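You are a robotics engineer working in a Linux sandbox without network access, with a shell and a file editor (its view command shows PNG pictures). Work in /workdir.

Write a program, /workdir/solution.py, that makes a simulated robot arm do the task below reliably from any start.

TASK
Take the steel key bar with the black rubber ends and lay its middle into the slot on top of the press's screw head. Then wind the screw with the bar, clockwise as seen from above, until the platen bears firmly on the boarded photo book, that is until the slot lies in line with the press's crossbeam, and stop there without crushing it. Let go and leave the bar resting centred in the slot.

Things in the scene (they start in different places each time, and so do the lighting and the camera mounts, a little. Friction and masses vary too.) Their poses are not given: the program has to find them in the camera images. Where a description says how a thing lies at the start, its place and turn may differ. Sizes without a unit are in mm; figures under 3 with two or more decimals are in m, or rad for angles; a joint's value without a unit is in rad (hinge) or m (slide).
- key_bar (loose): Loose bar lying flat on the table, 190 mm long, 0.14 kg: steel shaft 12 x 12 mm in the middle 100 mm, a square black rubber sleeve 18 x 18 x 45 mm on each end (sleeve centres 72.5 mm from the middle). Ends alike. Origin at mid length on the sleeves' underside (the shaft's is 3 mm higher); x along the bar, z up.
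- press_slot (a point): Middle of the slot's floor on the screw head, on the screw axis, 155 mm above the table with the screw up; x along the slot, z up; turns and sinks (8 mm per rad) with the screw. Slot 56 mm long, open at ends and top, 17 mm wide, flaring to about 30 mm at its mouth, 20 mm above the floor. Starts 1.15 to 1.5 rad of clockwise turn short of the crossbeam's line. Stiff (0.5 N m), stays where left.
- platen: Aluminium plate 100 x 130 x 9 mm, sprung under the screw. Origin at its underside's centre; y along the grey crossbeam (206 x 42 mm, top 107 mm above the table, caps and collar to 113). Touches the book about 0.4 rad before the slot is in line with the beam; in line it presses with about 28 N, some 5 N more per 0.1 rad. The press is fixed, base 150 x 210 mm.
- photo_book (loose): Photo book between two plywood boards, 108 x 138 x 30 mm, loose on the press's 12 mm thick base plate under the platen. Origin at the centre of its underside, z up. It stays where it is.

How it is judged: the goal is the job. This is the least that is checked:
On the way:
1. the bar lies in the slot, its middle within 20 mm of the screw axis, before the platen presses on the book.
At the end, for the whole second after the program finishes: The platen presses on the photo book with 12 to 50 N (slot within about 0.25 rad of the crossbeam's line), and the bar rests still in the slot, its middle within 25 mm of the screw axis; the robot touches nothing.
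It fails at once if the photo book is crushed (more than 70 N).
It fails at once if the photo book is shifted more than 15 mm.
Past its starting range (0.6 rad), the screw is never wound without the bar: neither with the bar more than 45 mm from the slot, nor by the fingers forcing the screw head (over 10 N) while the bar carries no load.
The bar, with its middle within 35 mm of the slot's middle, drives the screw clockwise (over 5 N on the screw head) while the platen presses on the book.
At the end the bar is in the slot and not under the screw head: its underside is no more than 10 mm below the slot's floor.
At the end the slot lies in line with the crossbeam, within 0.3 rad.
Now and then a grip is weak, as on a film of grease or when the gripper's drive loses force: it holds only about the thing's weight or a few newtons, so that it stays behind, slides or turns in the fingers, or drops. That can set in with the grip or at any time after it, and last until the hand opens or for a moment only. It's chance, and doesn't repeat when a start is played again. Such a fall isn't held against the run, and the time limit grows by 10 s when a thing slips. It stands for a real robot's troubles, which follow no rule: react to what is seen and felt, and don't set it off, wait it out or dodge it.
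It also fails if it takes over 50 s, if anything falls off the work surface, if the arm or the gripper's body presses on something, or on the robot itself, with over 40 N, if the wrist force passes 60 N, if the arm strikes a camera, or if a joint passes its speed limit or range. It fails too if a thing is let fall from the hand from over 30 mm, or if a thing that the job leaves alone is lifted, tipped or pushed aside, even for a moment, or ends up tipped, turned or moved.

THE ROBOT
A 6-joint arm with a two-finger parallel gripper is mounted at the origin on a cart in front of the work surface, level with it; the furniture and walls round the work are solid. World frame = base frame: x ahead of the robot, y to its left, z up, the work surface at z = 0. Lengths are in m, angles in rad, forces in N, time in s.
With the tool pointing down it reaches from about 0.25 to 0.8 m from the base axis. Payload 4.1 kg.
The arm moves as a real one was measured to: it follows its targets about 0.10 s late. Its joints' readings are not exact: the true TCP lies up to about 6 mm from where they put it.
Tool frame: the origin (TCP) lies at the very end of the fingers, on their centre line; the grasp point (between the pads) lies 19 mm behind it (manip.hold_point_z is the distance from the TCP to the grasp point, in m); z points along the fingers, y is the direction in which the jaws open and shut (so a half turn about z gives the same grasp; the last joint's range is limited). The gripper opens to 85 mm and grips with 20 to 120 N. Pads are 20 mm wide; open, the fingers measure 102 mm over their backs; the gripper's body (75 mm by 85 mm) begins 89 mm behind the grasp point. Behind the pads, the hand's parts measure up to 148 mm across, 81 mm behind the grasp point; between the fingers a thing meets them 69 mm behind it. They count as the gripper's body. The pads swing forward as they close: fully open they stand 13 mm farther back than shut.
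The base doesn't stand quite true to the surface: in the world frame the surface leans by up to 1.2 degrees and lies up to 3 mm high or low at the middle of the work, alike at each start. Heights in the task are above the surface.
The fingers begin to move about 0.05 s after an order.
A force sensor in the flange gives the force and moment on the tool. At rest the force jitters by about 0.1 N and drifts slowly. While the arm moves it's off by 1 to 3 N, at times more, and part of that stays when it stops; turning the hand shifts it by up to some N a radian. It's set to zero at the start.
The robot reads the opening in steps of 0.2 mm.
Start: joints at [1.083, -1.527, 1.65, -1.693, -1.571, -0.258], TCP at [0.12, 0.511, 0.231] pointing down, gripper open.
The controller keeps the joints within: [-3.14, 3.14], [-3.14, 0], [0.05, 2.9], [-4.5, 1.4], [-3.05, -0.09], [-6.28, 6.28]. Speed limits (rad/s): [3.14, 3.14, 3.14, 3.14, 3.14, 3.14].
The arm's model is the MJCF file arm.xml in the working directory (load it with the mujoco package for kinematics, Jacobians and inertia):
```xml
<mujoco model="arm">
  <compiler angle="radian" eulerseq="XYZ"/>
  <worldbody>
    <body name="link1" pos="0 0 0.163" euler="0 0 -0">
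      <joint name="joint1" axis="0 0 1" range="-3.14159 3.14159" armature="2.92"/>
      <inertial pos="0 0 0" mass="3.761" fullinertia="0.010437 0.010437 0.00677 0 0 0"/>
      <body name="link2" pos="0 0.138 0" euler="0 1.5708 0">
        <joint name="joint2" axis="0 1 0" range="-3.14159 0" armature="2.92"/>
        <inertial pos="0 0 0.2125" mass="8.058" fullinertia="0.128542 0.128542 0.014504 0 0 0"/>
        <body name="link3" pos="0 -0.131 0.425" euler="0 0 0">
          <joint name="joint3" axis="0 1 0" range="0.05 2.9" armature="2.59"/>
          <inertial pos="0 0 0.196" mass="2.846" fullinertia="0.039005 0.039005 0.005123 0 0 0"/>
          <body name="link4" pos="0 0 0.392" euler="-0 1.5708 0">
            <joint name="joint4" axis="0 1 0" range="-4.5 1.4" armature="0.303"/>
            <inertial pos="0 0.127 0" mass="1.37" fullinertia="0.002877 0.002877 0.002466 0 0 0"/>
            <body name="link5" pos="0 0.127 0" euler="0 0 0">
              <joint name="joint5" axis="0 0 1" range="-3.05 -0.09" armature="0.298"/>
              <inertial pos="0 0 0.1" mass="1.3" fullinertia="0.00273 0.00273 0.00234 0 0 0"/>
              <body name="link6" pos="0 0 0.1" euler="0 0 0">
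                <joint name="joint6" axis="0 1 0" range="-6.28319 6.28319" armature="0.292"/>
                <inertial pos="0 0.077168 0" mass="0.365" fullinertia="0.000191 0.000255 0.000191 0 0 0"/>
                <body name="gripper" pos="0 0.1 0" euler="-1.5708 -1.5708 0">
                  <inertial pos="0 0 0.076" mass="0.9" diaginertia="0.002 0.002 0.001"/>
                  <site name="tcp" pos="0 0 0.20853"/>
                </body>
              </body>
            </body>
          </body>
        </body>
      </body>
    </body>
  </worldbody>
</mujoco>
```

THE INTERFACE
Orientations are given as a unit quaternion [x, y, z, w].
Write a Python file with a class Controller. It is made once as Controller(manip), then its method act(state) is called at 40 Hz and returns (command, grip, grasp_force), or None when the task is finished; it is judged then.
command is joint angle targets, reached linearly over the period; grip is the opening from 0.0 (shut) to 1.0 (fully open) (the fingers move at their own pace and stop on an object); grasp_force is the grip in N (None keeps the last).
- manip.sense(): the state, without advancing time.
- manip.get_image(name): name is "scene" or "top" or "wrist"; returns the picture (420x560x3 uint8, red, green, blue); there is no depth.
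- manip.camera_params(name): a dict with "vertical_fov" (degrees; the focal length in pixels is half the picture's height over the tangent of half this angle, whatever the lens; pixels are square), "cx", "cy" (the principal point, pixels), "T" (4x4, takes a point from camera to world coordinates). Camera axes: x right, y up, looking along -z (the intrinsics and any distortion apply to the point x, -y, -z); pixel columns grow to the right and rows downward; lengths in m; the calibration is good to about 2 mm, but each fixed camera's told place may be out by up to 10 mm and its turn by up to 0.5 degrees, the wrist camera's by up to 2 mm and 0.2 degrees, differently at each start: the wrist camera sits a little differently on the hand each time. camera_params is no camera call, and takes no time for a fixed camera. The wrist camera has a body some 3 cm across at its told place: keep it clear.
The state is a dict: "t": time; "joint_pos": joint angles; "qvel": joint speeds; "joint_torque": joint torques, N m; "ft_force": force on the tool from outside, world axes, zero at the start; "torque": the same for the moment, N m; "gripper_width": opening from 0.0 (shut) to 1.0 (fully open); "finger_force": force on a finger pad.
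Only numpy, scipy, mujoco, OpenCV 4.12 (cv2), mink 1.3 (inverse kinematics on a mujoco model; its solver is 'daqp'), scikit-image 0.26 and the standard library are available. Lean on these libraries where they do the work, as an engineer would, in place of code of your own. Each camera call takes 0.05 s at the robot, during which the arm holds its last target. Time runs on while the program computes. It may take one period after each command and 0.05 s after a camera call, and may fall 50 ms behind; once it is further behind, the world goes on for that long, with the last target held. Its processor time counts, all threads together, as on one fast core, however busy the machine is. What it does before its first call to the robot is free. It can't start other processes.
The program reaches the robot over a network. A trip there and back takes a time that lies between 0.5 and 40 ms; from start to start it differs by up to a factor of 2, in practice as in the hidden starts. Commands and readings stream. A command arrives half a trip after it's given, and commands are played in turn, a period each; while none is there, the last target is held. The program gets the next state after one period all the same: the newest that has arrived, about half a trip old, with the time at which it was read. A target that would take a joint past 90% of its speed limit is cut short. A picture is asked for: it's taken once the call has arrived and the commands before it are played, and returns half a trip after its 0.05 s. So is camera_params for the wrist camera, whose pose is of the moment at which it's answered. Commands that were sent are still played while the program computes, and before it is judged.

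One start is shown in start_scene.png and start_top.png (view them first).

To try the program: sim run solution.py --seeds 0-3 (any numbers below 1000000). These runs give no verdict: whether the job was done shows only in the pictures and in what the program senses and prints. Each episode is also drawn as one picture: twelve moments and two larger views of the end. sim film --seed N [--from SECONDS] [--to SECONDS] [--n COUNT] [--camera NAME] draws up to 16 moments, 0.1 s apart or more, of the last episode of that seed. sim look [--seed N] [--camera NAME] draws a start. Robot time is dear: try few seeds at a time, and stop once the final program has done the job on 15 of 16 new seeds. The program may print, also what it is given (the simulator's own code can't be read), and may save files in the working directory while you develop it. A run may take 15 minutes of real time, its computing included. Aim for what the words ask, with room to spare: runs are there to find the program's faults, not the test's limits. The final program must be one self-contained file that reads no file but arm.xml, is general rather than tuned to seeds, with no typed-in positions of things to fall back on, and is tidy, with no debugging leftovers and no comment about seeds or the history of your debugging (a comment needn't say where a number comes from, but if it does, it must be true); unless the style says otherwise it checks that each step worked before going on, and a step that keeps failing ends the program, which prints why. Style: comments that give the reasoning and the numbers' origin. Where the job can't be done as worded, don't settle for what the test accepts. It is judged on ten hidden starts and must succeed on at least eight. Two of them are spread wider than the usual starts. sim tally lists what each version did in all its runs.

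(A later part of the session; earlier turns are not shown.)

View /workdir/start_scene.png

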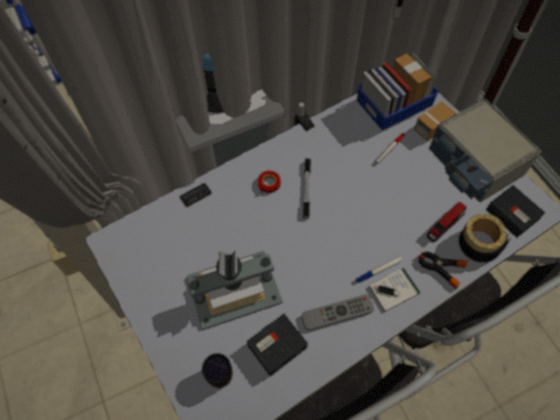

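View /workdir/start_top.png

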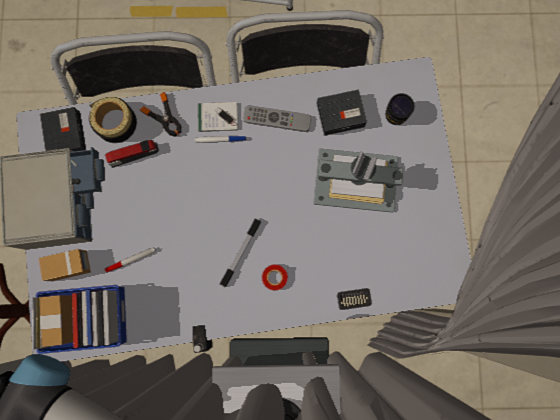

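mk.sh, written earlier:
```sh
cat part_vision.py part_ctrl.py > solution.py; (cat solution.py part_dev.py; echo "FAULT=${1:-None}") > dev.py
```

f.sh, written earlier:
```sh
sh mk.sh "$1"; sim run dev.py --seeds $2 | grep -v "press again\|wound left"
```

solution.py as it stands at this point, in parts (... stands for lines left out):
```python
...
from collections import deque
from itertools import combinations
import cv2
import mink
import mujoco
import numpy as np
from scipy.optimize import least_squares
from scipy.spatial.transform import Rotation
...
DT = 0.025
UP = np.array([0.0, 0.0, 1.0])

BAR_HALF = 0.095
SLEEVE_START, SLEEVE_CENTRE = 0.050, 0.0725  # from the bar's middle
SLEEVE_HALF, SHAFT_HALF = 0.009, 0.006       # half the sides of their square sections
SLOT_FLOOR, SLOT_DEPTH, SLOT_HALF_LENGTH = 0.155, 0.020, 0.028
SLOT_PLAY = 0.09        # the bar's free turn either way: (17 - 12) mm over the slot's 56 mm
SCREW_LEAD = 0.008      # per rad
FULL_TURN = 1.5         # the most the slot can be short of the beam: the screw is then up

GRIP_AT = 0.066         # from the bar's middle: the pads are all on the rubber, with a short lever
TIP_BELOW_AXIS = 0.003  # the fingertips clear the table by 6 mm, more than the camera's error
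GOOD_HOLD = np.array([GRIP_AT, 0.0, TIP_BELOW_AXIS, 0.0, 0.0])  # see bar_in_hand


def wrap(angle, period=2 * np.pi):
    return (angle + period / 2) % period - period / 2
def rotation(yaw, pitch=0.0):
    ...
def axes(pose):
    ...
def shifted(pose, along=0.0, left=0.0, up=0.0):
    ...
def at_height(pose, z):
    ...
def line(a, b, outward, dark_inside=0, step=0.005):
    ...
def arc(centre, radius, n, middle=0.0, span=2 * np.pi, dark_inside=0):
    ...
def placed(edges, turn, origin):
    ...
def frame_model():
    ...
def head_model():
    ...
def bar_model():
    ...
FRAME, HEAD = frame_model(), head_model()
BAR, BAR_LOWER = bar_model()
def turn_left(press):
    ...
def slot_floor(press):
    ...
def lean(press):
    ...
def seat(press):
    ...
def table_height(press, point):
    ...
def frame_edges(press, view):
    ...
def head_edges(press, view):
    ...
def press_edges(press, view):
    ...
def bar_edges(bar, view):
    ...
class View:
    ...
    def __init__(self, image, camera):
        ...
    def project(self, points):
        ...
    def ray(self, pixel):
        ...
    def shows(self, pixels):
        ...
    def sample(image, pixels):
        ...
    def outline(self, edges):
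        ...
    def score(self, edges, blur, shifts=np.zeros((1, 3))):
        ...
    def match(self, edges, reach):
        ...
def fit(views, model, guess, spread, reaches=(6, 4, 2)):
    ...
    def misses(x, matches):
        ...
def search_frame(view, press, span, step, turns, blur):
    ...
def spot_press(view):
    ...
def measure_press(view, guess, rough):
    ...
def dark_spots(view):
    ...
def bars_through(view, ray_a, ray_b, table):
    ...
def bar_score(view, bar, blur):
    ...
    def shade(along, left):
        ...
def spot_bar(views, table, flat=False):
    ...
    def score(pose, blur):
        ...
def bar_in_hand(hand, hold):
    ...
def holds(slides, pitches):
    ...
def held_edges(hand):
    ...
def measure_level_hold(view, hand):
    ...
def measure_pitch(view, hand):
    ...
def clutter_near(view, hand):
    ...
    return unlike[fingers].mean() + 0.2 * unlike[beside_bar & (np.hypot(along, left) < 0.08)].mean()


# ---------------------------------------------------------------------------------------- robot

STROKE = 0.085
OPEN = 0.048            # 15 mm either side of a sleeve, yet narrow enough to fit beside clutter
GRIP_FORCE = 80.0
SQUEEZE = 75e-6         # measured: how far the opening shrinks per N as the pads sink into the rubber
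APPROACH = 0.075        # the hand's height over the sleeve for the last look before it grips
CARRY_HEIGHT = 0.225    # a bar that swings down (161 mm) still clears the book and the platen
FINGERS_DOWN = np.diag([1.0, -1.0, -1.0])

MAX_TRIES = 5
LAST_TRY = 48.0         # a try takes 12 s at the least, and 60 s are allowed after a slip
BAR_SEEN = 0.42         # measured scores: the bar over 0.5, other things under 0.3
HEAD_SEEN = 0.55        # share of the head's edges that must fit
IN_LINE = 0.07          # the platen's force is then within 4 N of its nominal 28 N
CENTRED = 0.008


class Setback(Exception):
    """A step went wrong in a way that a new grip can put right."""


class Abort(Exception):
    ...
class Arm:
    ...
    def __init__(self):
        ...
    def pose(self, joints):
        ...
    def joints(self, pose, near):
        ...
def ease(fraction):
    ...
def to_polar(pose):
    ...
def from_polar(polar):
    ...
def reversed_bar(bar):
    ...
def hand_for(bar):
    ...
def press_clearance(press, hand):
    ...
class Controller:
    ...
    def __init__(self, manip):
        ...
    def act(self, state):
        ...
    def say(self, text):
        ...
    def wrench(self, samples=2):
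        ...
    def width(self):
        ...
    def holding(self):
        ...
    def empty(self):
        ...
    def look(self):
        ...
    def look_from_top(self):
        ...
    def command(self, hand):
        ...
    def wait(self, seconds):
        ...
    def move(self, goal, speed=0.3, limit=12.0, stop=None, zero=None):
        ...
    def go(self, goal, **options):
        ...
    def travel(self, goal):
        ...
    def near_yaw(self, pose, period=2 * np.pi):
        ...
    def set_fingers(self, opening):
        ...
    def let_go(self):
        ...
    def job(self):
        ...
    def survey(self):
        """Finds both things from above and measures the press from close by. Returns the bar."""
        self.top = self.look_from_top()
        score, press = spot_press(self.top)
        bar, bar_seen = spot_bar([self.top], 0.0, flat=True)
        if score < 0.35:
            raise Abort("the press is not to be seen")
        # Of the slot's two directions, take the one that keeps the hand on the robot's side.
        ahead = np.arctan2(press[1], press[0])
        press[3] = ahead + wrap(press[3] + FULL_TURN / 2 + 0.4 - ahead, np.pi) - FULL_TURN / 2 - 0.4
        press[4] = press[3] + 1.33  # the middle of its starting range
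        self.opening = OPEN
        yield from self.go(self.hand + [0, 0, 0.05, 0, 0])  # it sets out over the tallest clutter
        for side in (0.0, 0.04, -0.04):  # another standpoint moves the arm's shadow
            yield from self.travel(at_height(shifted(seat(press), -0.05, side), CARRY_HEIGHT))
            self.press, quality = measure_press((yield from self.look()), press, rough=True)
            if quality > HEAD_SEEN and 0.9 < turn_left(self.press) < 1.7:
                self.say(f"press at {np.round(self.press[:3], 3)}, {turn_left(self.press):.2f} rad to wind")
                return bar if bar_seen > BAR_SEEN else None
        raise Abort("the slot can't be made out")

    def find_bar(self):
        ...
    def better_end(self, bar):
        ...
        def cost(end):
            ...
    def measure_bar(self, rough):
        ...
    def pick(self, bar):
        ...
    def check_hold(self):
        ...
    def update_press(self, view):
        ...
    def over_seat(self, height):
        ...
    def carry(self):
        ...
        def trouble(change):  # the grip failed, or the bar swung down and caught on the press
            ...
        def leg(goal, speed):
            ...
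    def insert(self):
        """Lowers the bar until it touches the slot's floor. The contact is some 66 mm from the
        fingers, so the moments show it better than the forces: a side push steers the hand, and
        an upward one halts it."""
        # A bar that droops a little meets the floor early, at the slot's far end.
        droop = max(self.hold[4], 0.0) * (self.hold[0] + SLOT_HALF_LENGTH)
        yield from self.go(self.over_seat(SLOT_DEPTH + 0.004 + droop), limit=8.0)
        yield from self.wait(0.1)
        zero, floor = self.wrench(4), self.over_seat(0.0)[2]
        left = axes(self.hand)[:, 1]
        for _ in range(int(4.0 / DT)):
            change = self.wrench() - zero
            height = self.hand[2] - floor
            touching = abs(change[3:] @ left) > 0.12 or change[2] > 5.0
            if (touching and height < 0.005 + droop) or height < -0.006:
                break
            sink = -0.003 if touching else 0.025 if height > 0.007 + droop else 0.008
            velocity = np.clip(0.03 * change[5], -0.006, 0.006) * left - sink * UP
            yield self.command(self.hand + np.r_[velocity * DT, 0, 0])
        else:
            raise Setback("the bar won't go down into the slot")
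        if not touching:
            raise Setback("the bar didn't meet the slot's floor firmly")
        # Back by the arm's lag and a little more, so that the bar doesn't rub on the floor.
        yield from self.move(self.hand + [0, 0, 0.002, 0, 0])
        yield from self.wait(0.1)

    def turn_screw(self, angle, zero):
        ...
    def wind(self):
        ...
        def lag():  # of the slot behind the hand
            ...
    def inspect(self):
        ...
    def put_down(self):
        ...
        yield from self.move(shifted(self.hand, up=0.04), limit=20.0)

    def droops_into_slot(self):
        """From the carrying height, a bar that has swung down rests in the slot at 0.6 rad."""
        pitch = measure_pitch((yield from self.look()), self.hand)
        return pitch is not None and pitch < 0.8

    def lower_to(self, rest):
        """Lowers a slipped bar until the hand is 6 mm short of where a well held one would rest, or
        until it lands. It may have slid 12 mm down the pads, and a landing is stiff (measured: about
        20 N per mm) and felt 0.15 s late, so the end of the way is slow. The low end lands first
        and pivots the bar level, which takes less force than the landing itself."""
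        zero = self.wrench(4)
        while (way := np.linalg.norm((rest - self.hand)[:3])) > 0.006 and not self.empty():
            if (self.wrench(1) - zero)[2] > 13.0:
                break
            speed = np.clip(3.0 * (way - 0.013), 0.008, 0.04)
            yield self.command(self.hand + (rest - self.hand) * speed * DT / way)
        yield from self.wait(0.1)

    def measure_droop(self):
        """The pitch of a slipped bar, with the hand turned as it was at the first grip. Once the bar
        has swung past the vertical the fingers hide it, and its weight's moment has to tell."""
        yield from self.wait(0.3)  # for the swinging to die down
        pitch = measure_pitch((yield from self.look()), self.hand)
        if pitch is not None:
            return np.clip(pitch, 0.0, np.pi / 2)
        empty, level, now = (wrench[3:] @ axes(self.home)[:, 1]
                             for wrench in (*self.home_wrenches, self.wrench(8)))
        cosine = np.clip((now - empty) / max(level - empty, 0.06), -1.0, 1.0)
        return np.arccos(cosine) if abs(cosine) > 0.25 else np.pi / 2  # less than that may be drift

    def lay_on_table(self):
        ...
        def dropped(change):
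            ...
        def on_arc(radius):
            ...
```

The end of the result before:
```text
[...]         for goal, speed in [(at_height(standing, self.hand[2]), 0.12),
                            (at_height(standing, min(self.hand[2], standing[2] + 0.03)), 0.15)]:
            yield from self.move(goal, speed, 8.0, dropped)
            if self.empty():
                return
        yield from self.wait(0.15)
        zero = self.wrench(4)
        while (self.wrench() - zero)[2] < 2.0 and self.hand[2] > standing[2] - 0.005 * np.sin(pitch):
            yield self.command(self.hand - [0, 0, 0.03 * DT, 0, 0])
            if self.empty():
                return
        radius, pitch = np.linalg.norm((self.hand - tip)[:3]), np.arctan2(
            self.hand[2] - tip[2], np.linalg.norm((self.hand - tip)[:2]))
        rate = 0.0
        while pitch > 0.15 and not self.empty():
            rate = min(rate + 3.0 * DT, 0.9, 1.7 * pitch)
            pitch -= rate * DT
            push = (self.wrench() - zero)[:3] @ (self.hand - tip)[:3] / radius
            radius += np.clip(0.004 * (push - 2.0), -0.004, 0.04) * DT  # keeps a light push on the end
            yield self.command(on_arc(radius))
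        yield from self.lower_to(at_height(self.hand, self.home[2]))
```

```bash
cd /workdir; python - <<'E'
s=open('part_ctrl.py').read()
def rep(a,b):
    global s
    assert s.count(a)==1,(s.count(a),a); s=s.replace(a,b)
def between(a,b,new):
    global s
    i=s.index(a); j=s.index(b,i) if b else len(s); s=s[:i]+new+s[j:]
between("    def lower_to","    def measure_droop",'''    def lower_to(self, rest):
        """Lowers a slipped bar until the hand is 6 mm short of where a well held one would rest, or
        until it lands. It may have slid 12 mm down the pads, and a landing is stiff and felt late,
        so the end of the way is slow. The low end touches first and pivots the bar level; the
        landing is a rise of the force beyond what that takes."""
        zero, pivoting = self.wrench(4), 0.0
        while (way := np.linalg.norm((rest - self.hand)[:3])) > 0.006 and not self.empty():
            push = (self.wrench() - zero)[2]
            if way > 0.018:
                pivoting = push
            if push > min(pivoting + 9.0, 25.0):
                break
            speed = np.clip(3.0 * (way - 0.013), 0.008, 0.04)
            yield self.command(self.hand + (rest - self.hand) * speed * DT / way)
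        yield from self.wait(0.1)

''')
between("        press[3] = ahead + wrap","        self.opening = OPEN",'''        press[4] = ahead + wrap(press[3] + USUAL_TURN - ahead, np.pi)
        press[3] = press[4] - USUAL_TURN
''')
rep("over the tallest clutter","over tall clutter")
rep("if score < 0.35:","if score < PRESS_SEEN:")
rep("BAR_SEEN = 0.42         # measured scores: the bar over 0.5, other things under 0.3","PRESS_SEEN = 0.35       # measured scores from the top camera: over 0.6\nBAR_SEEN = 0.42         # measured scores from the wrist: the bar over 0.5, other things under 0.3")
rep("GRIP_FORCE = 80.0","GRIP_FORCE = 80.0       # the bar's weight turns it in the pads with 0.09 N m, so the grip is firm")
rep("CENTRED = 0.008","CENTRED = 0.008         # well short of the 22 mm at which a sleeve would meet the head")
rep("in the slot at 0.6 rad.","in the slot at about 0.6 rad.")
rep("        for _ in range(int(4.0 / DT)):\n            change = self.wrench() - zero\n            height","        for _ in range(int(4.0 / DT)):  # twice as long as a clean descent takes\n            change = self.wrench() - zero\n            height")
rep("> 0.12 or change[2] > 5.0","> 0.12 or change[2] > 5.0  # measured noise: 0.015 N m, 1 N")
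open('part_ctrl.py','w').write(s)
s=open('part_vision.py').read()
rep("the screw is then up\n","the screw is then up\nUSUAL_TURN = 1.33       # the middle of its starting range\n")
open('part_vision.py','w').write(s)
E
sh f.sh "('near',0.004,17.7,0.2,True)" 26; sim run solution.py --seeds 100-107
```

```text
seed 26: ran (35.94 s, 1.29 s of it while the program computed)
  peaks (forces smoothed over 0.04 s; joint_speed as a share of its limit): {'wrist_N': 10.25, 'joint_speed': 0.64}
  printed:
      3.4 s  press at [ 0.562 -0.237  0.001], 1.17 rad to wind
      6.1 s  bar at [ 0.619  0.265  0.016 -0.317  0.   ]
      8.1 s  gripping again: only 3 N
    fault over 13.6667
     13.8 s  setback: the bar moved in the fingers
     23.8 s  bar at [ 0.572 -0.241  0.16   2.836 -0.008]
     34.5 s  slot +0.000 rad from the beam; bar -0.3 mm along, +0.8 mm across and -1.0 mm above its seat
     34.5 s  done
    data/r_2990.pkl
seed 26 drawn, picture: /workdir/pics/film_44_26.png
1 run
seed 100: ran (29.58 s, 1.25 s of it while the program computed)
  peaks (forces smoothed over 0.04 s; joint_speed as a share of its limit): {'wrist_N': 9.39, 'joint_speed': 0.49}
  printed:
      3.3 s  press at [ 0.537 -0.185  0.002], 1.28 rad to wind
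      6.0 s  bar at [ 0.576  0.282  0.015 -0.133  0.   ]
      8.4 s  setback: the bar dropped
     13.4 s  bar at [ 0.573  0.282  0.016 -0.142  0.   ]
     28.2 s  slot +0.004 rad from the beam; bar +0.7 mm along, +0.8 mm across and -0.6 mm above its seat
     28.2 s  done
seed 101: ran (20.77 s, 0.94 s of it while the program computed)
  peaks (forces smoothed over 0.04 s; joint_speed as a share of its limit): {'wrist_N': 10.48, 'joint_speed': 0.49}
  printed:
      3.3 s  press at [ 0.535 -0.165  0.002], 1.33 rad to wind
      5.6 s  bar at [0.58  0.128 0.013 1.053 0.   ]
     19.4 s  slot +0.005 rad from the beam; bar -0.5 mm along, +1.3 mm across and -1.4 mm above its seat
     19.4 s  done
seed 102: ran (23.91 s, 0.92 s of it while the program computed)
  peaks (forces smoothed over 0.04 s; joint_speed as a share of its limit): {'wrist_N': 10.49, 'joint_speed': 0.64}
  printed:
      3.4 s  press at [ 0.528 -0.234 -0.001], 1.23 rad to wind
      6.8 s  bar at [ 0.636  0.059  0.011 -1.914  0.   ]
      8.7 s  gripping again: only 8 N
     22.5 s  slot +0.003 rad from the beam; bar -0.6 mm along, +1.1 mm across and -1.5 mm above its seat
     22.5 s  done
seed 103: ran (21.64 s, 0.95 s of it while the program computed)
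  peaks (forces smoothed over 0.04 s; joint_speed as a share of its limit): {'wrist_N': 10.84, 'joint_speed': 0.54}
  printed:
      3.5 s  press at [ 0.556 -0.254  0.   ], 1.35 rad to wind
      6.0 s  bar at [ 0.518  0.075  0.014 -0.463  0.   ]
     20.2 s  slot +0.002 rad from the beam; bar +0.8 mm along, +0.9 mm across and -0.4 mm above its seat
     20.2 s  done
seed 104: ran (21.18 s, 0.88 s of it while the program computed)
  peaks (forces smoothed over 0.04 s; joint_speed as a share of its limit): {'wrist_N': 8.99, 'joint_speed': 0.59}
  printed:
      3.2 s  press at [ 0.578 -0.118  0.002], 1.24 rad to wind
      5.8 s  bar at [ 0.542  0.158  0.015 -1.314  0.   ]
     19.8 s  slot +0.008 rad from the beam; bar +0.2 mm along, +0.8 mm across and -0.1 mm above its seat
     19.8 s  done
seed 105: ran (20.15 s, 0.88 s of it while the program computed)
  peaks (forces smoothed over 0.04 s; joint_speed as a share of its limit): {'wrist_N': 13.24, 'joint_speed': 0.49}
  printed:
      3.1 s  press at [ 0.618 -0.049  0.003], 1.43 rad to wind
      5.3 s  bar at [0.562 0.167 0.016 0.825 0.   ]
     18.8 s  slot -0.002 rad from the beam; bar +0.3 mm along, +1.5 mm across and -0.3 mm above its seat
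     18.8 s  done
seed 106: ran (21.97 s, 0.88 s of it while the program computed)
  peaks (forces smoothed over 0.04 s; joint_speed as a share of its limit): {'wrist_N': 9.74, 'joint_speed': 0.43}
  printed:
      3.7 s  press at [ 0.622 -0.308  0.   ], 1.16 rad to wind
      6.3 s  bar at [ 0.593  0.127  0.015 -0.294  0.   ]
     20.6 s  slot -0.000 rad from the beam; bar -0.4 mm along, +0.9 mm across and -0.9 mm above its seat
     20.6 s  done
seed 107: ran (22.02 s, 0.92 s of it while the program computed)
  peaks (forces smoothed over 0.04 s; joint_speed as a share of its limit): {'wrist_N': 11.68, 'joint_speed': 0.47}
  printed:
      3.4 s  press at [ 0.555 -0.217  0.   ], 1.48 rad to wind
      6.0 s  bar at [0.474 0.167 0.014 0.365 0.   ]
     20.6 s  slot +0.005 rad from the beam; bar -0.2 mm along, +1.2 mm across and -1.3 mm above its seat
     20.6 s  done
seed 100 drawn, picture: /workdir/pics/film_52_100.png
seed 101 drawn, picture: /workdir/pics/film_52_101.png
seed 102 drawn, picture: /workdir/pics/film_52_102.png
seed 103 drawn, picture: /workdir/pics/film_52_103.png
seed 104 drawn, picture: /workdir/pics/film_52_104.png
seed 105 drawn, picture: /workdir/pics/film_52_105.png
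seed 106 drawn, picture: /workdir/pics/film_52_106.png
seed 107 drawn, picture: /workdir/pics/film_52_107.png
8 run
```

```bash
cd /workdir; sim run solution.py --seeds 108-115 | grep -v drawn; python - <<'E'
import cv2,glob,numpy as np
ims=[]
for s in range(100,116):
    im=cv2.imread(glob.glob(f'pics/film_*_{s}.png')[0])[675:1025,100:450].copy(); cv2.putText(im,str(s),(5,25),0,.8,(0,255,255),2); ims.append(im)
cv2.imwrite('m.png',np.vstack([np.hstack(ims[i:i+4]) for i in range(0,16,4)]))
E
sim tally solution.py
```

View /workdir/m.png

View /workdir/pics/film_52_100.png

```text
seed 108: ran (21.08 s, 0.96 s of it while the program computed)
  peaks (forces smoothed over 0.04 s; joint_speed as a share of its limit): {'wrist_N': 9.6, 'joint_speed': 0.58}
  printed:
      3.3 s  press at [ 0.626 -0.106  0.001], 1.36 rad to wind
      5.9 s  bar at [0.516 0.128 0.013 1.252 0.   ]
     19.7 s  slot +0.002 rad from the beam; bar +0.1 mm along, +0.5 mm across and -0.3 mm above its seat
     19.7 s  done
seed 109: ran (21.49 s, 1.02 s of it while the program computed)
  peaks (forces smoothed over 0.04 s; joint_speed as a share of its limit): {'wrist_N': 12.6, 'joint_speed': 0.49}
  printed:
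      3.1 s  press at [ 0.587 -0.051  0.003], 1.27 rad to wind
      5.7 s  bar at [ 0.601  0.288  0.016 -0.638  0.   ]
     20.1 s  slot +0.003 rad from the beam; bar +1.3 mm along, +1.4 mm across and -0.9 mm above its seat
     20.1 s  done
seed 110: ran (21.72 s, 0.92 s of it while the program computed)
  peaks (forces smoothed over 0.04 s; joint_speed as a share of its limit): {'wrist_N': 9.99, 'joint_speed': 0.49}
  printed:
      3.2 s  press at [ 0.571 -0.152  0.003], 1.48 rad to wind
      5.7 s  bar at [ 0.519  0.183  0.015 -0.192  0.   ]
     20.3 s  slot -0.003 rad from the beam; bar +0.7 mm along, +0.4 mm across and -1.0 mm above its seat
     20.3 s  done
seed 111: ran (22.22 s, 0.93 s of it while the program computed)
  peaks (forces smoothed over 0.04 s; joint_speed as a share of its limit): {'wrist_N': 8.54, 'joint_speed': 0.5}
  printed:
      3.5 s  press at [ 0.504 -0.283 -0.   ], 1.47 rad to wind
      6.1 s  bar at [0.567 0.102 0.013 0.041 0.   ]
     20.8 s  slot +0.003 rad from the beam; bar -1.1 mm along, +0.9 mm across and +0.7 mm above its seat
     20.8 s  done
seed 112: ran (20.4 s, 0.93 s of it while the program computed)
  peaks (forces smoothed over 0.04 s; joint_speed as a share of its limit): {'wrist_N': 10.37, 'joint_speed': 0.57}
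  printed:
      3.0 s  press at [ 0.501 -0.107  0.003], 1.16 rad to wind
      5.4 s  bar at [ 0.604  0.111  0.014 -1.021  0.   ]
     19.0 s  slot +0.001 rad from the beam; bar +0.3 mm along, +1.0 mm across and -0.8 mm above its seat
     19.0 s  done
seed 113: ran (23.03 s, 0.96 s of it while the program computed)
  peaks (forces smoothed over 0.04 s; joint_speed as a share of its limit): {'wrist_N': 15.25, 'joint_speed': 0.63}
  printed:
      3.2 s  press at [ 0.603 -0.104  0.002], 1.40 rad to wind
      6.6 s  bar at [ 0.591  0.274  0.016 -1.685  0.   ]
     21.6 s  slot -0.004 rad from the beam; bar -1.0 mm along, +1.7 mm across and -0.7 mm above its seat
     21.6 s  done
seed 114: ran (23.27 s, 0.95 s of it while the program computed)
  peaks (forces smoothed over 0.04 s; joint_speed as a share of its limit): {'wrist_N': 10.33, 'joint_speed': 0.62}
  printed:
      3.5 s  press at [ 0.539 -0.275 -0.001], 1.31 rad to wind
      6.9 s  bar at [ 0.574  0.156  0.013 -1.369  0.   ]
     21.9 s  slot -0.002 rad from the beam; bar +0.3 mm along, +1.1 mm across and -0.7 mm above its seat
     21.9 s  done
seed 115: ran (21.31 s, 0.96 s of it while the program computed)
  peaks (forces smoothed over 0.04 s; joint_speed as a share of its limit): {'wrist_N': 12.42, 'joint_speed': 0.48}
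  printed:
      3.2 s  press at [ 0.555 -0.142 -0.   ], 1.34 rad to wind
      5.7 s  bar at [ 0.533  0.181  0.013 -0.26   0.   ]
     19.9 s  slot +0.001 rad from the beam; bar -0.5 mm along, +1.1 mm across and -0.6 mm above its seat
     19.9 s  done
8 run
versions 1-14: 28 runs
version 15, dev.py: 1 runs, on seeds 15; peak wrist force 20 N, highest fall 2 mm, largest shift of a thing to be left alone 0 mm
version 16, dev.py: 1 runs, on seeds 16; peak wrist force 10 N, highest fall 0 mm, largest shift of a thing to be left alone 0 mm
version 17, dev.py: 1 runs, on seeds 15; peak wrist force 10 N, highest fall 3 mm, largest shift of a thing to be left alone 0 mm
version 18, dev.py: 2 runs, on seeds 17-18; peak wrist force 14 N, highest fall 90 mm, largest shift of a thing to be left alone 0 mm
version 19, dev.py: 2 runs, on seeds 19-20; peak wrist force 10 N, highest fall 42 mm, largest shift of a thing to be left alone 0 mm
version 20, dev.py: 1 runs, on seeds 17; peak wrist force 61 N, highest fall 70 mm, largest shift of a thing to be left alone 0 mm
version 21, dev.py: 3 runs, on seeds 20-22; peak wrist force 10 N, highest fall 54 mm, largest shift of a thing to be left alone 0 mm
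version 22, dev.py: 1 runs, on seeds 22; peak wrist force 10 N, highest fall 52 mm, largest shift of a thing to be left alone 0 mm
version 23, dev.py: 2 runs, on seeds 23-24; peak wrist force 12 N, highest fall 1 mm, largest shift of a thing to be left alone 0 mm
version 24, dev.py: 1 runs, on seeds 25; peak wrist force 9 N, highest fall 0 mm, largest shift of a thing to be left alone 0 mm
version 25, dev.py: 1 runs, on seeds 26; peak wrist force 10 N, highest fall 0 mm, largest shift of a thing to be left alone 0 mm
version 26, solution.py as it stands: 16 runs, on seeds 100-115; peak wrist force 15 N, highest fall 4 mm, largest shift of a thing to be left alone 0 mm
```

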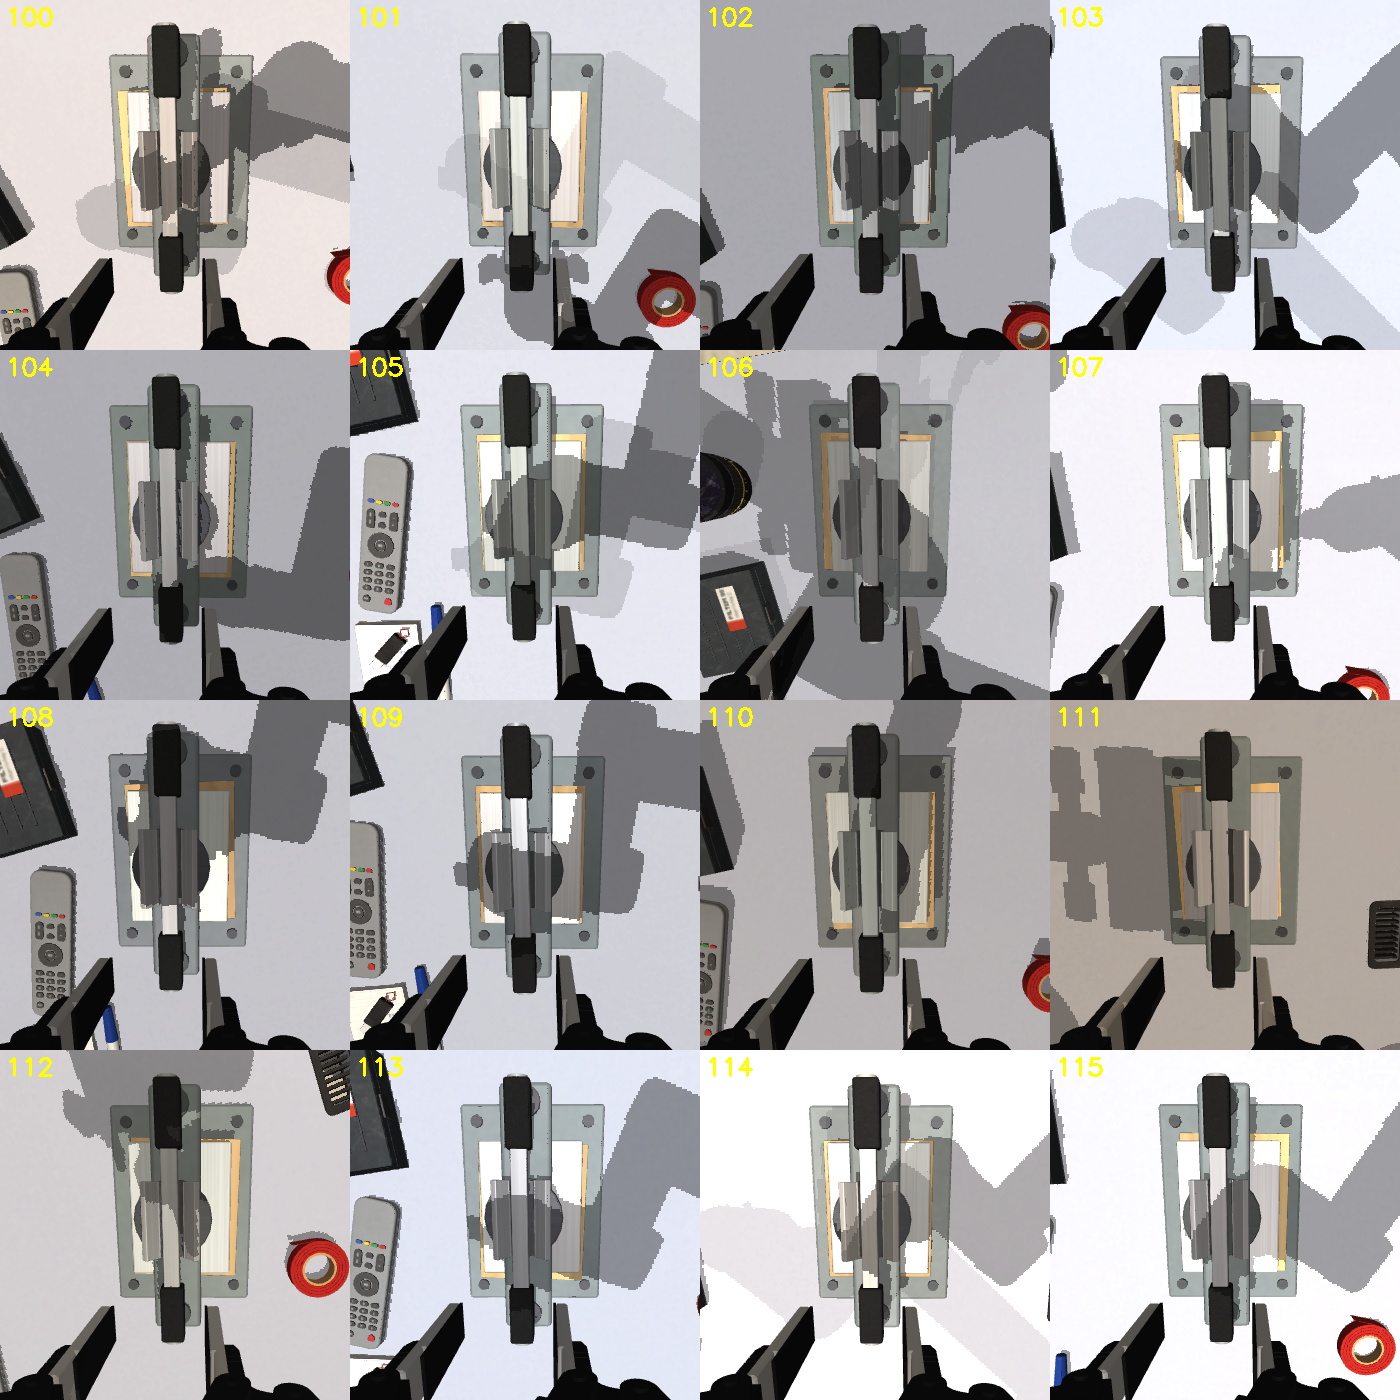

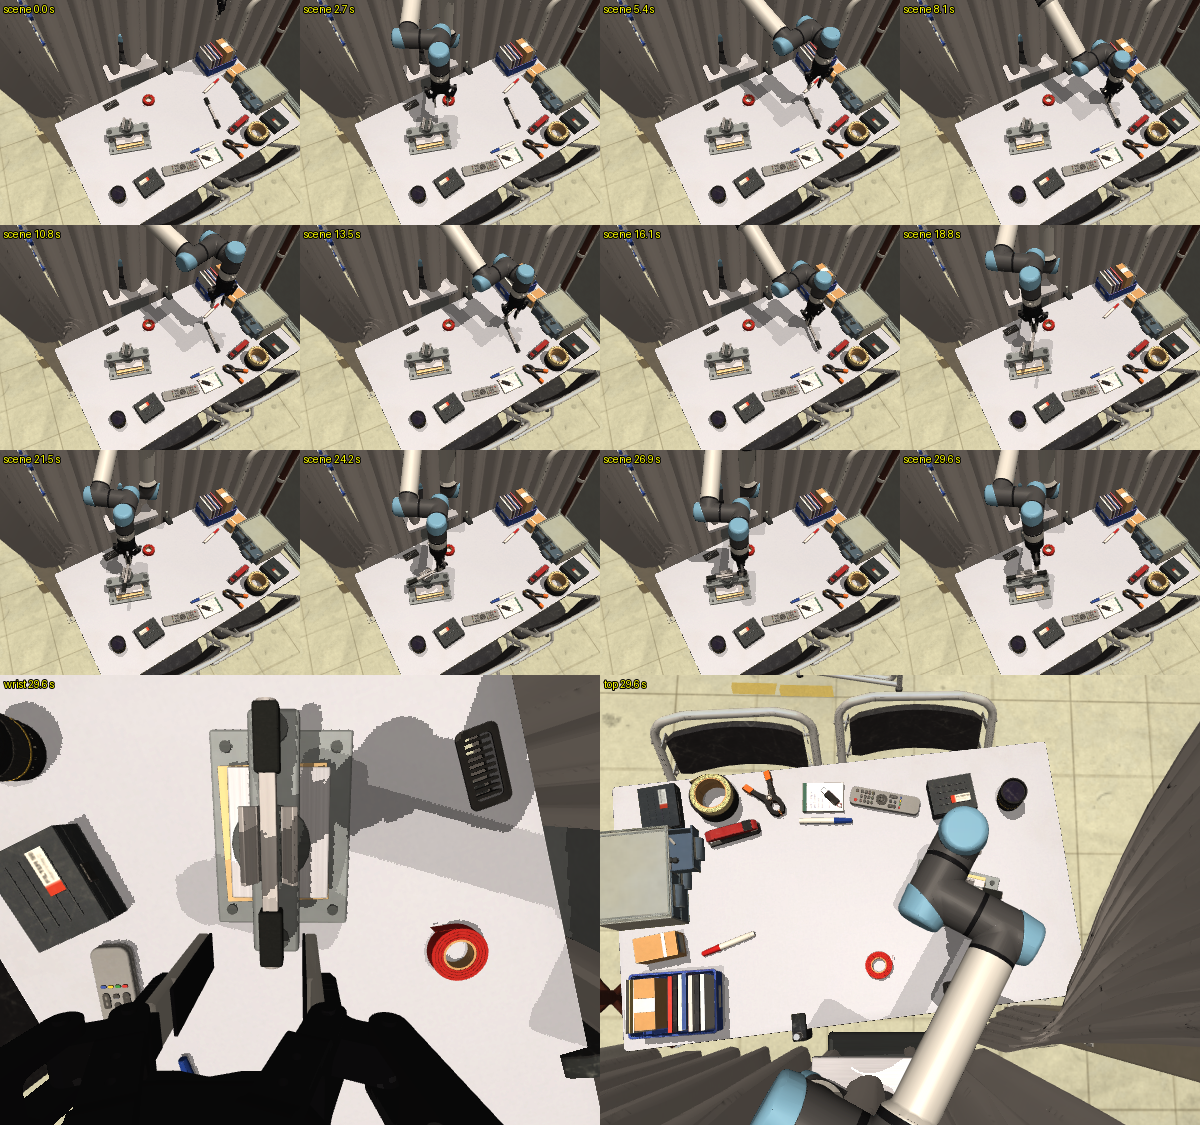

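```bash
cd /workdir; mkdir -p scratch; mv base.py vis.py probe.py dev.py part_*.py t[0-9].py plot.py show.py mont.py mk.sh f.sh m.png s.png p.png data scratch/; rm -rf __pycache__; grep -n -i "seed\|debug\|pickle\|open(" solution.py; sim tally solution.py | tail -1; ls
```

```text
version 26, solution.py as it stands: 16 runs, on seeds 100-115; peak wrist force 15 N, highest fall 4 mm, largest shift of a thing to be left alone 0 mm
arm.xml
pics
scratch
solution.py
start_scene.png
start_top.png
```

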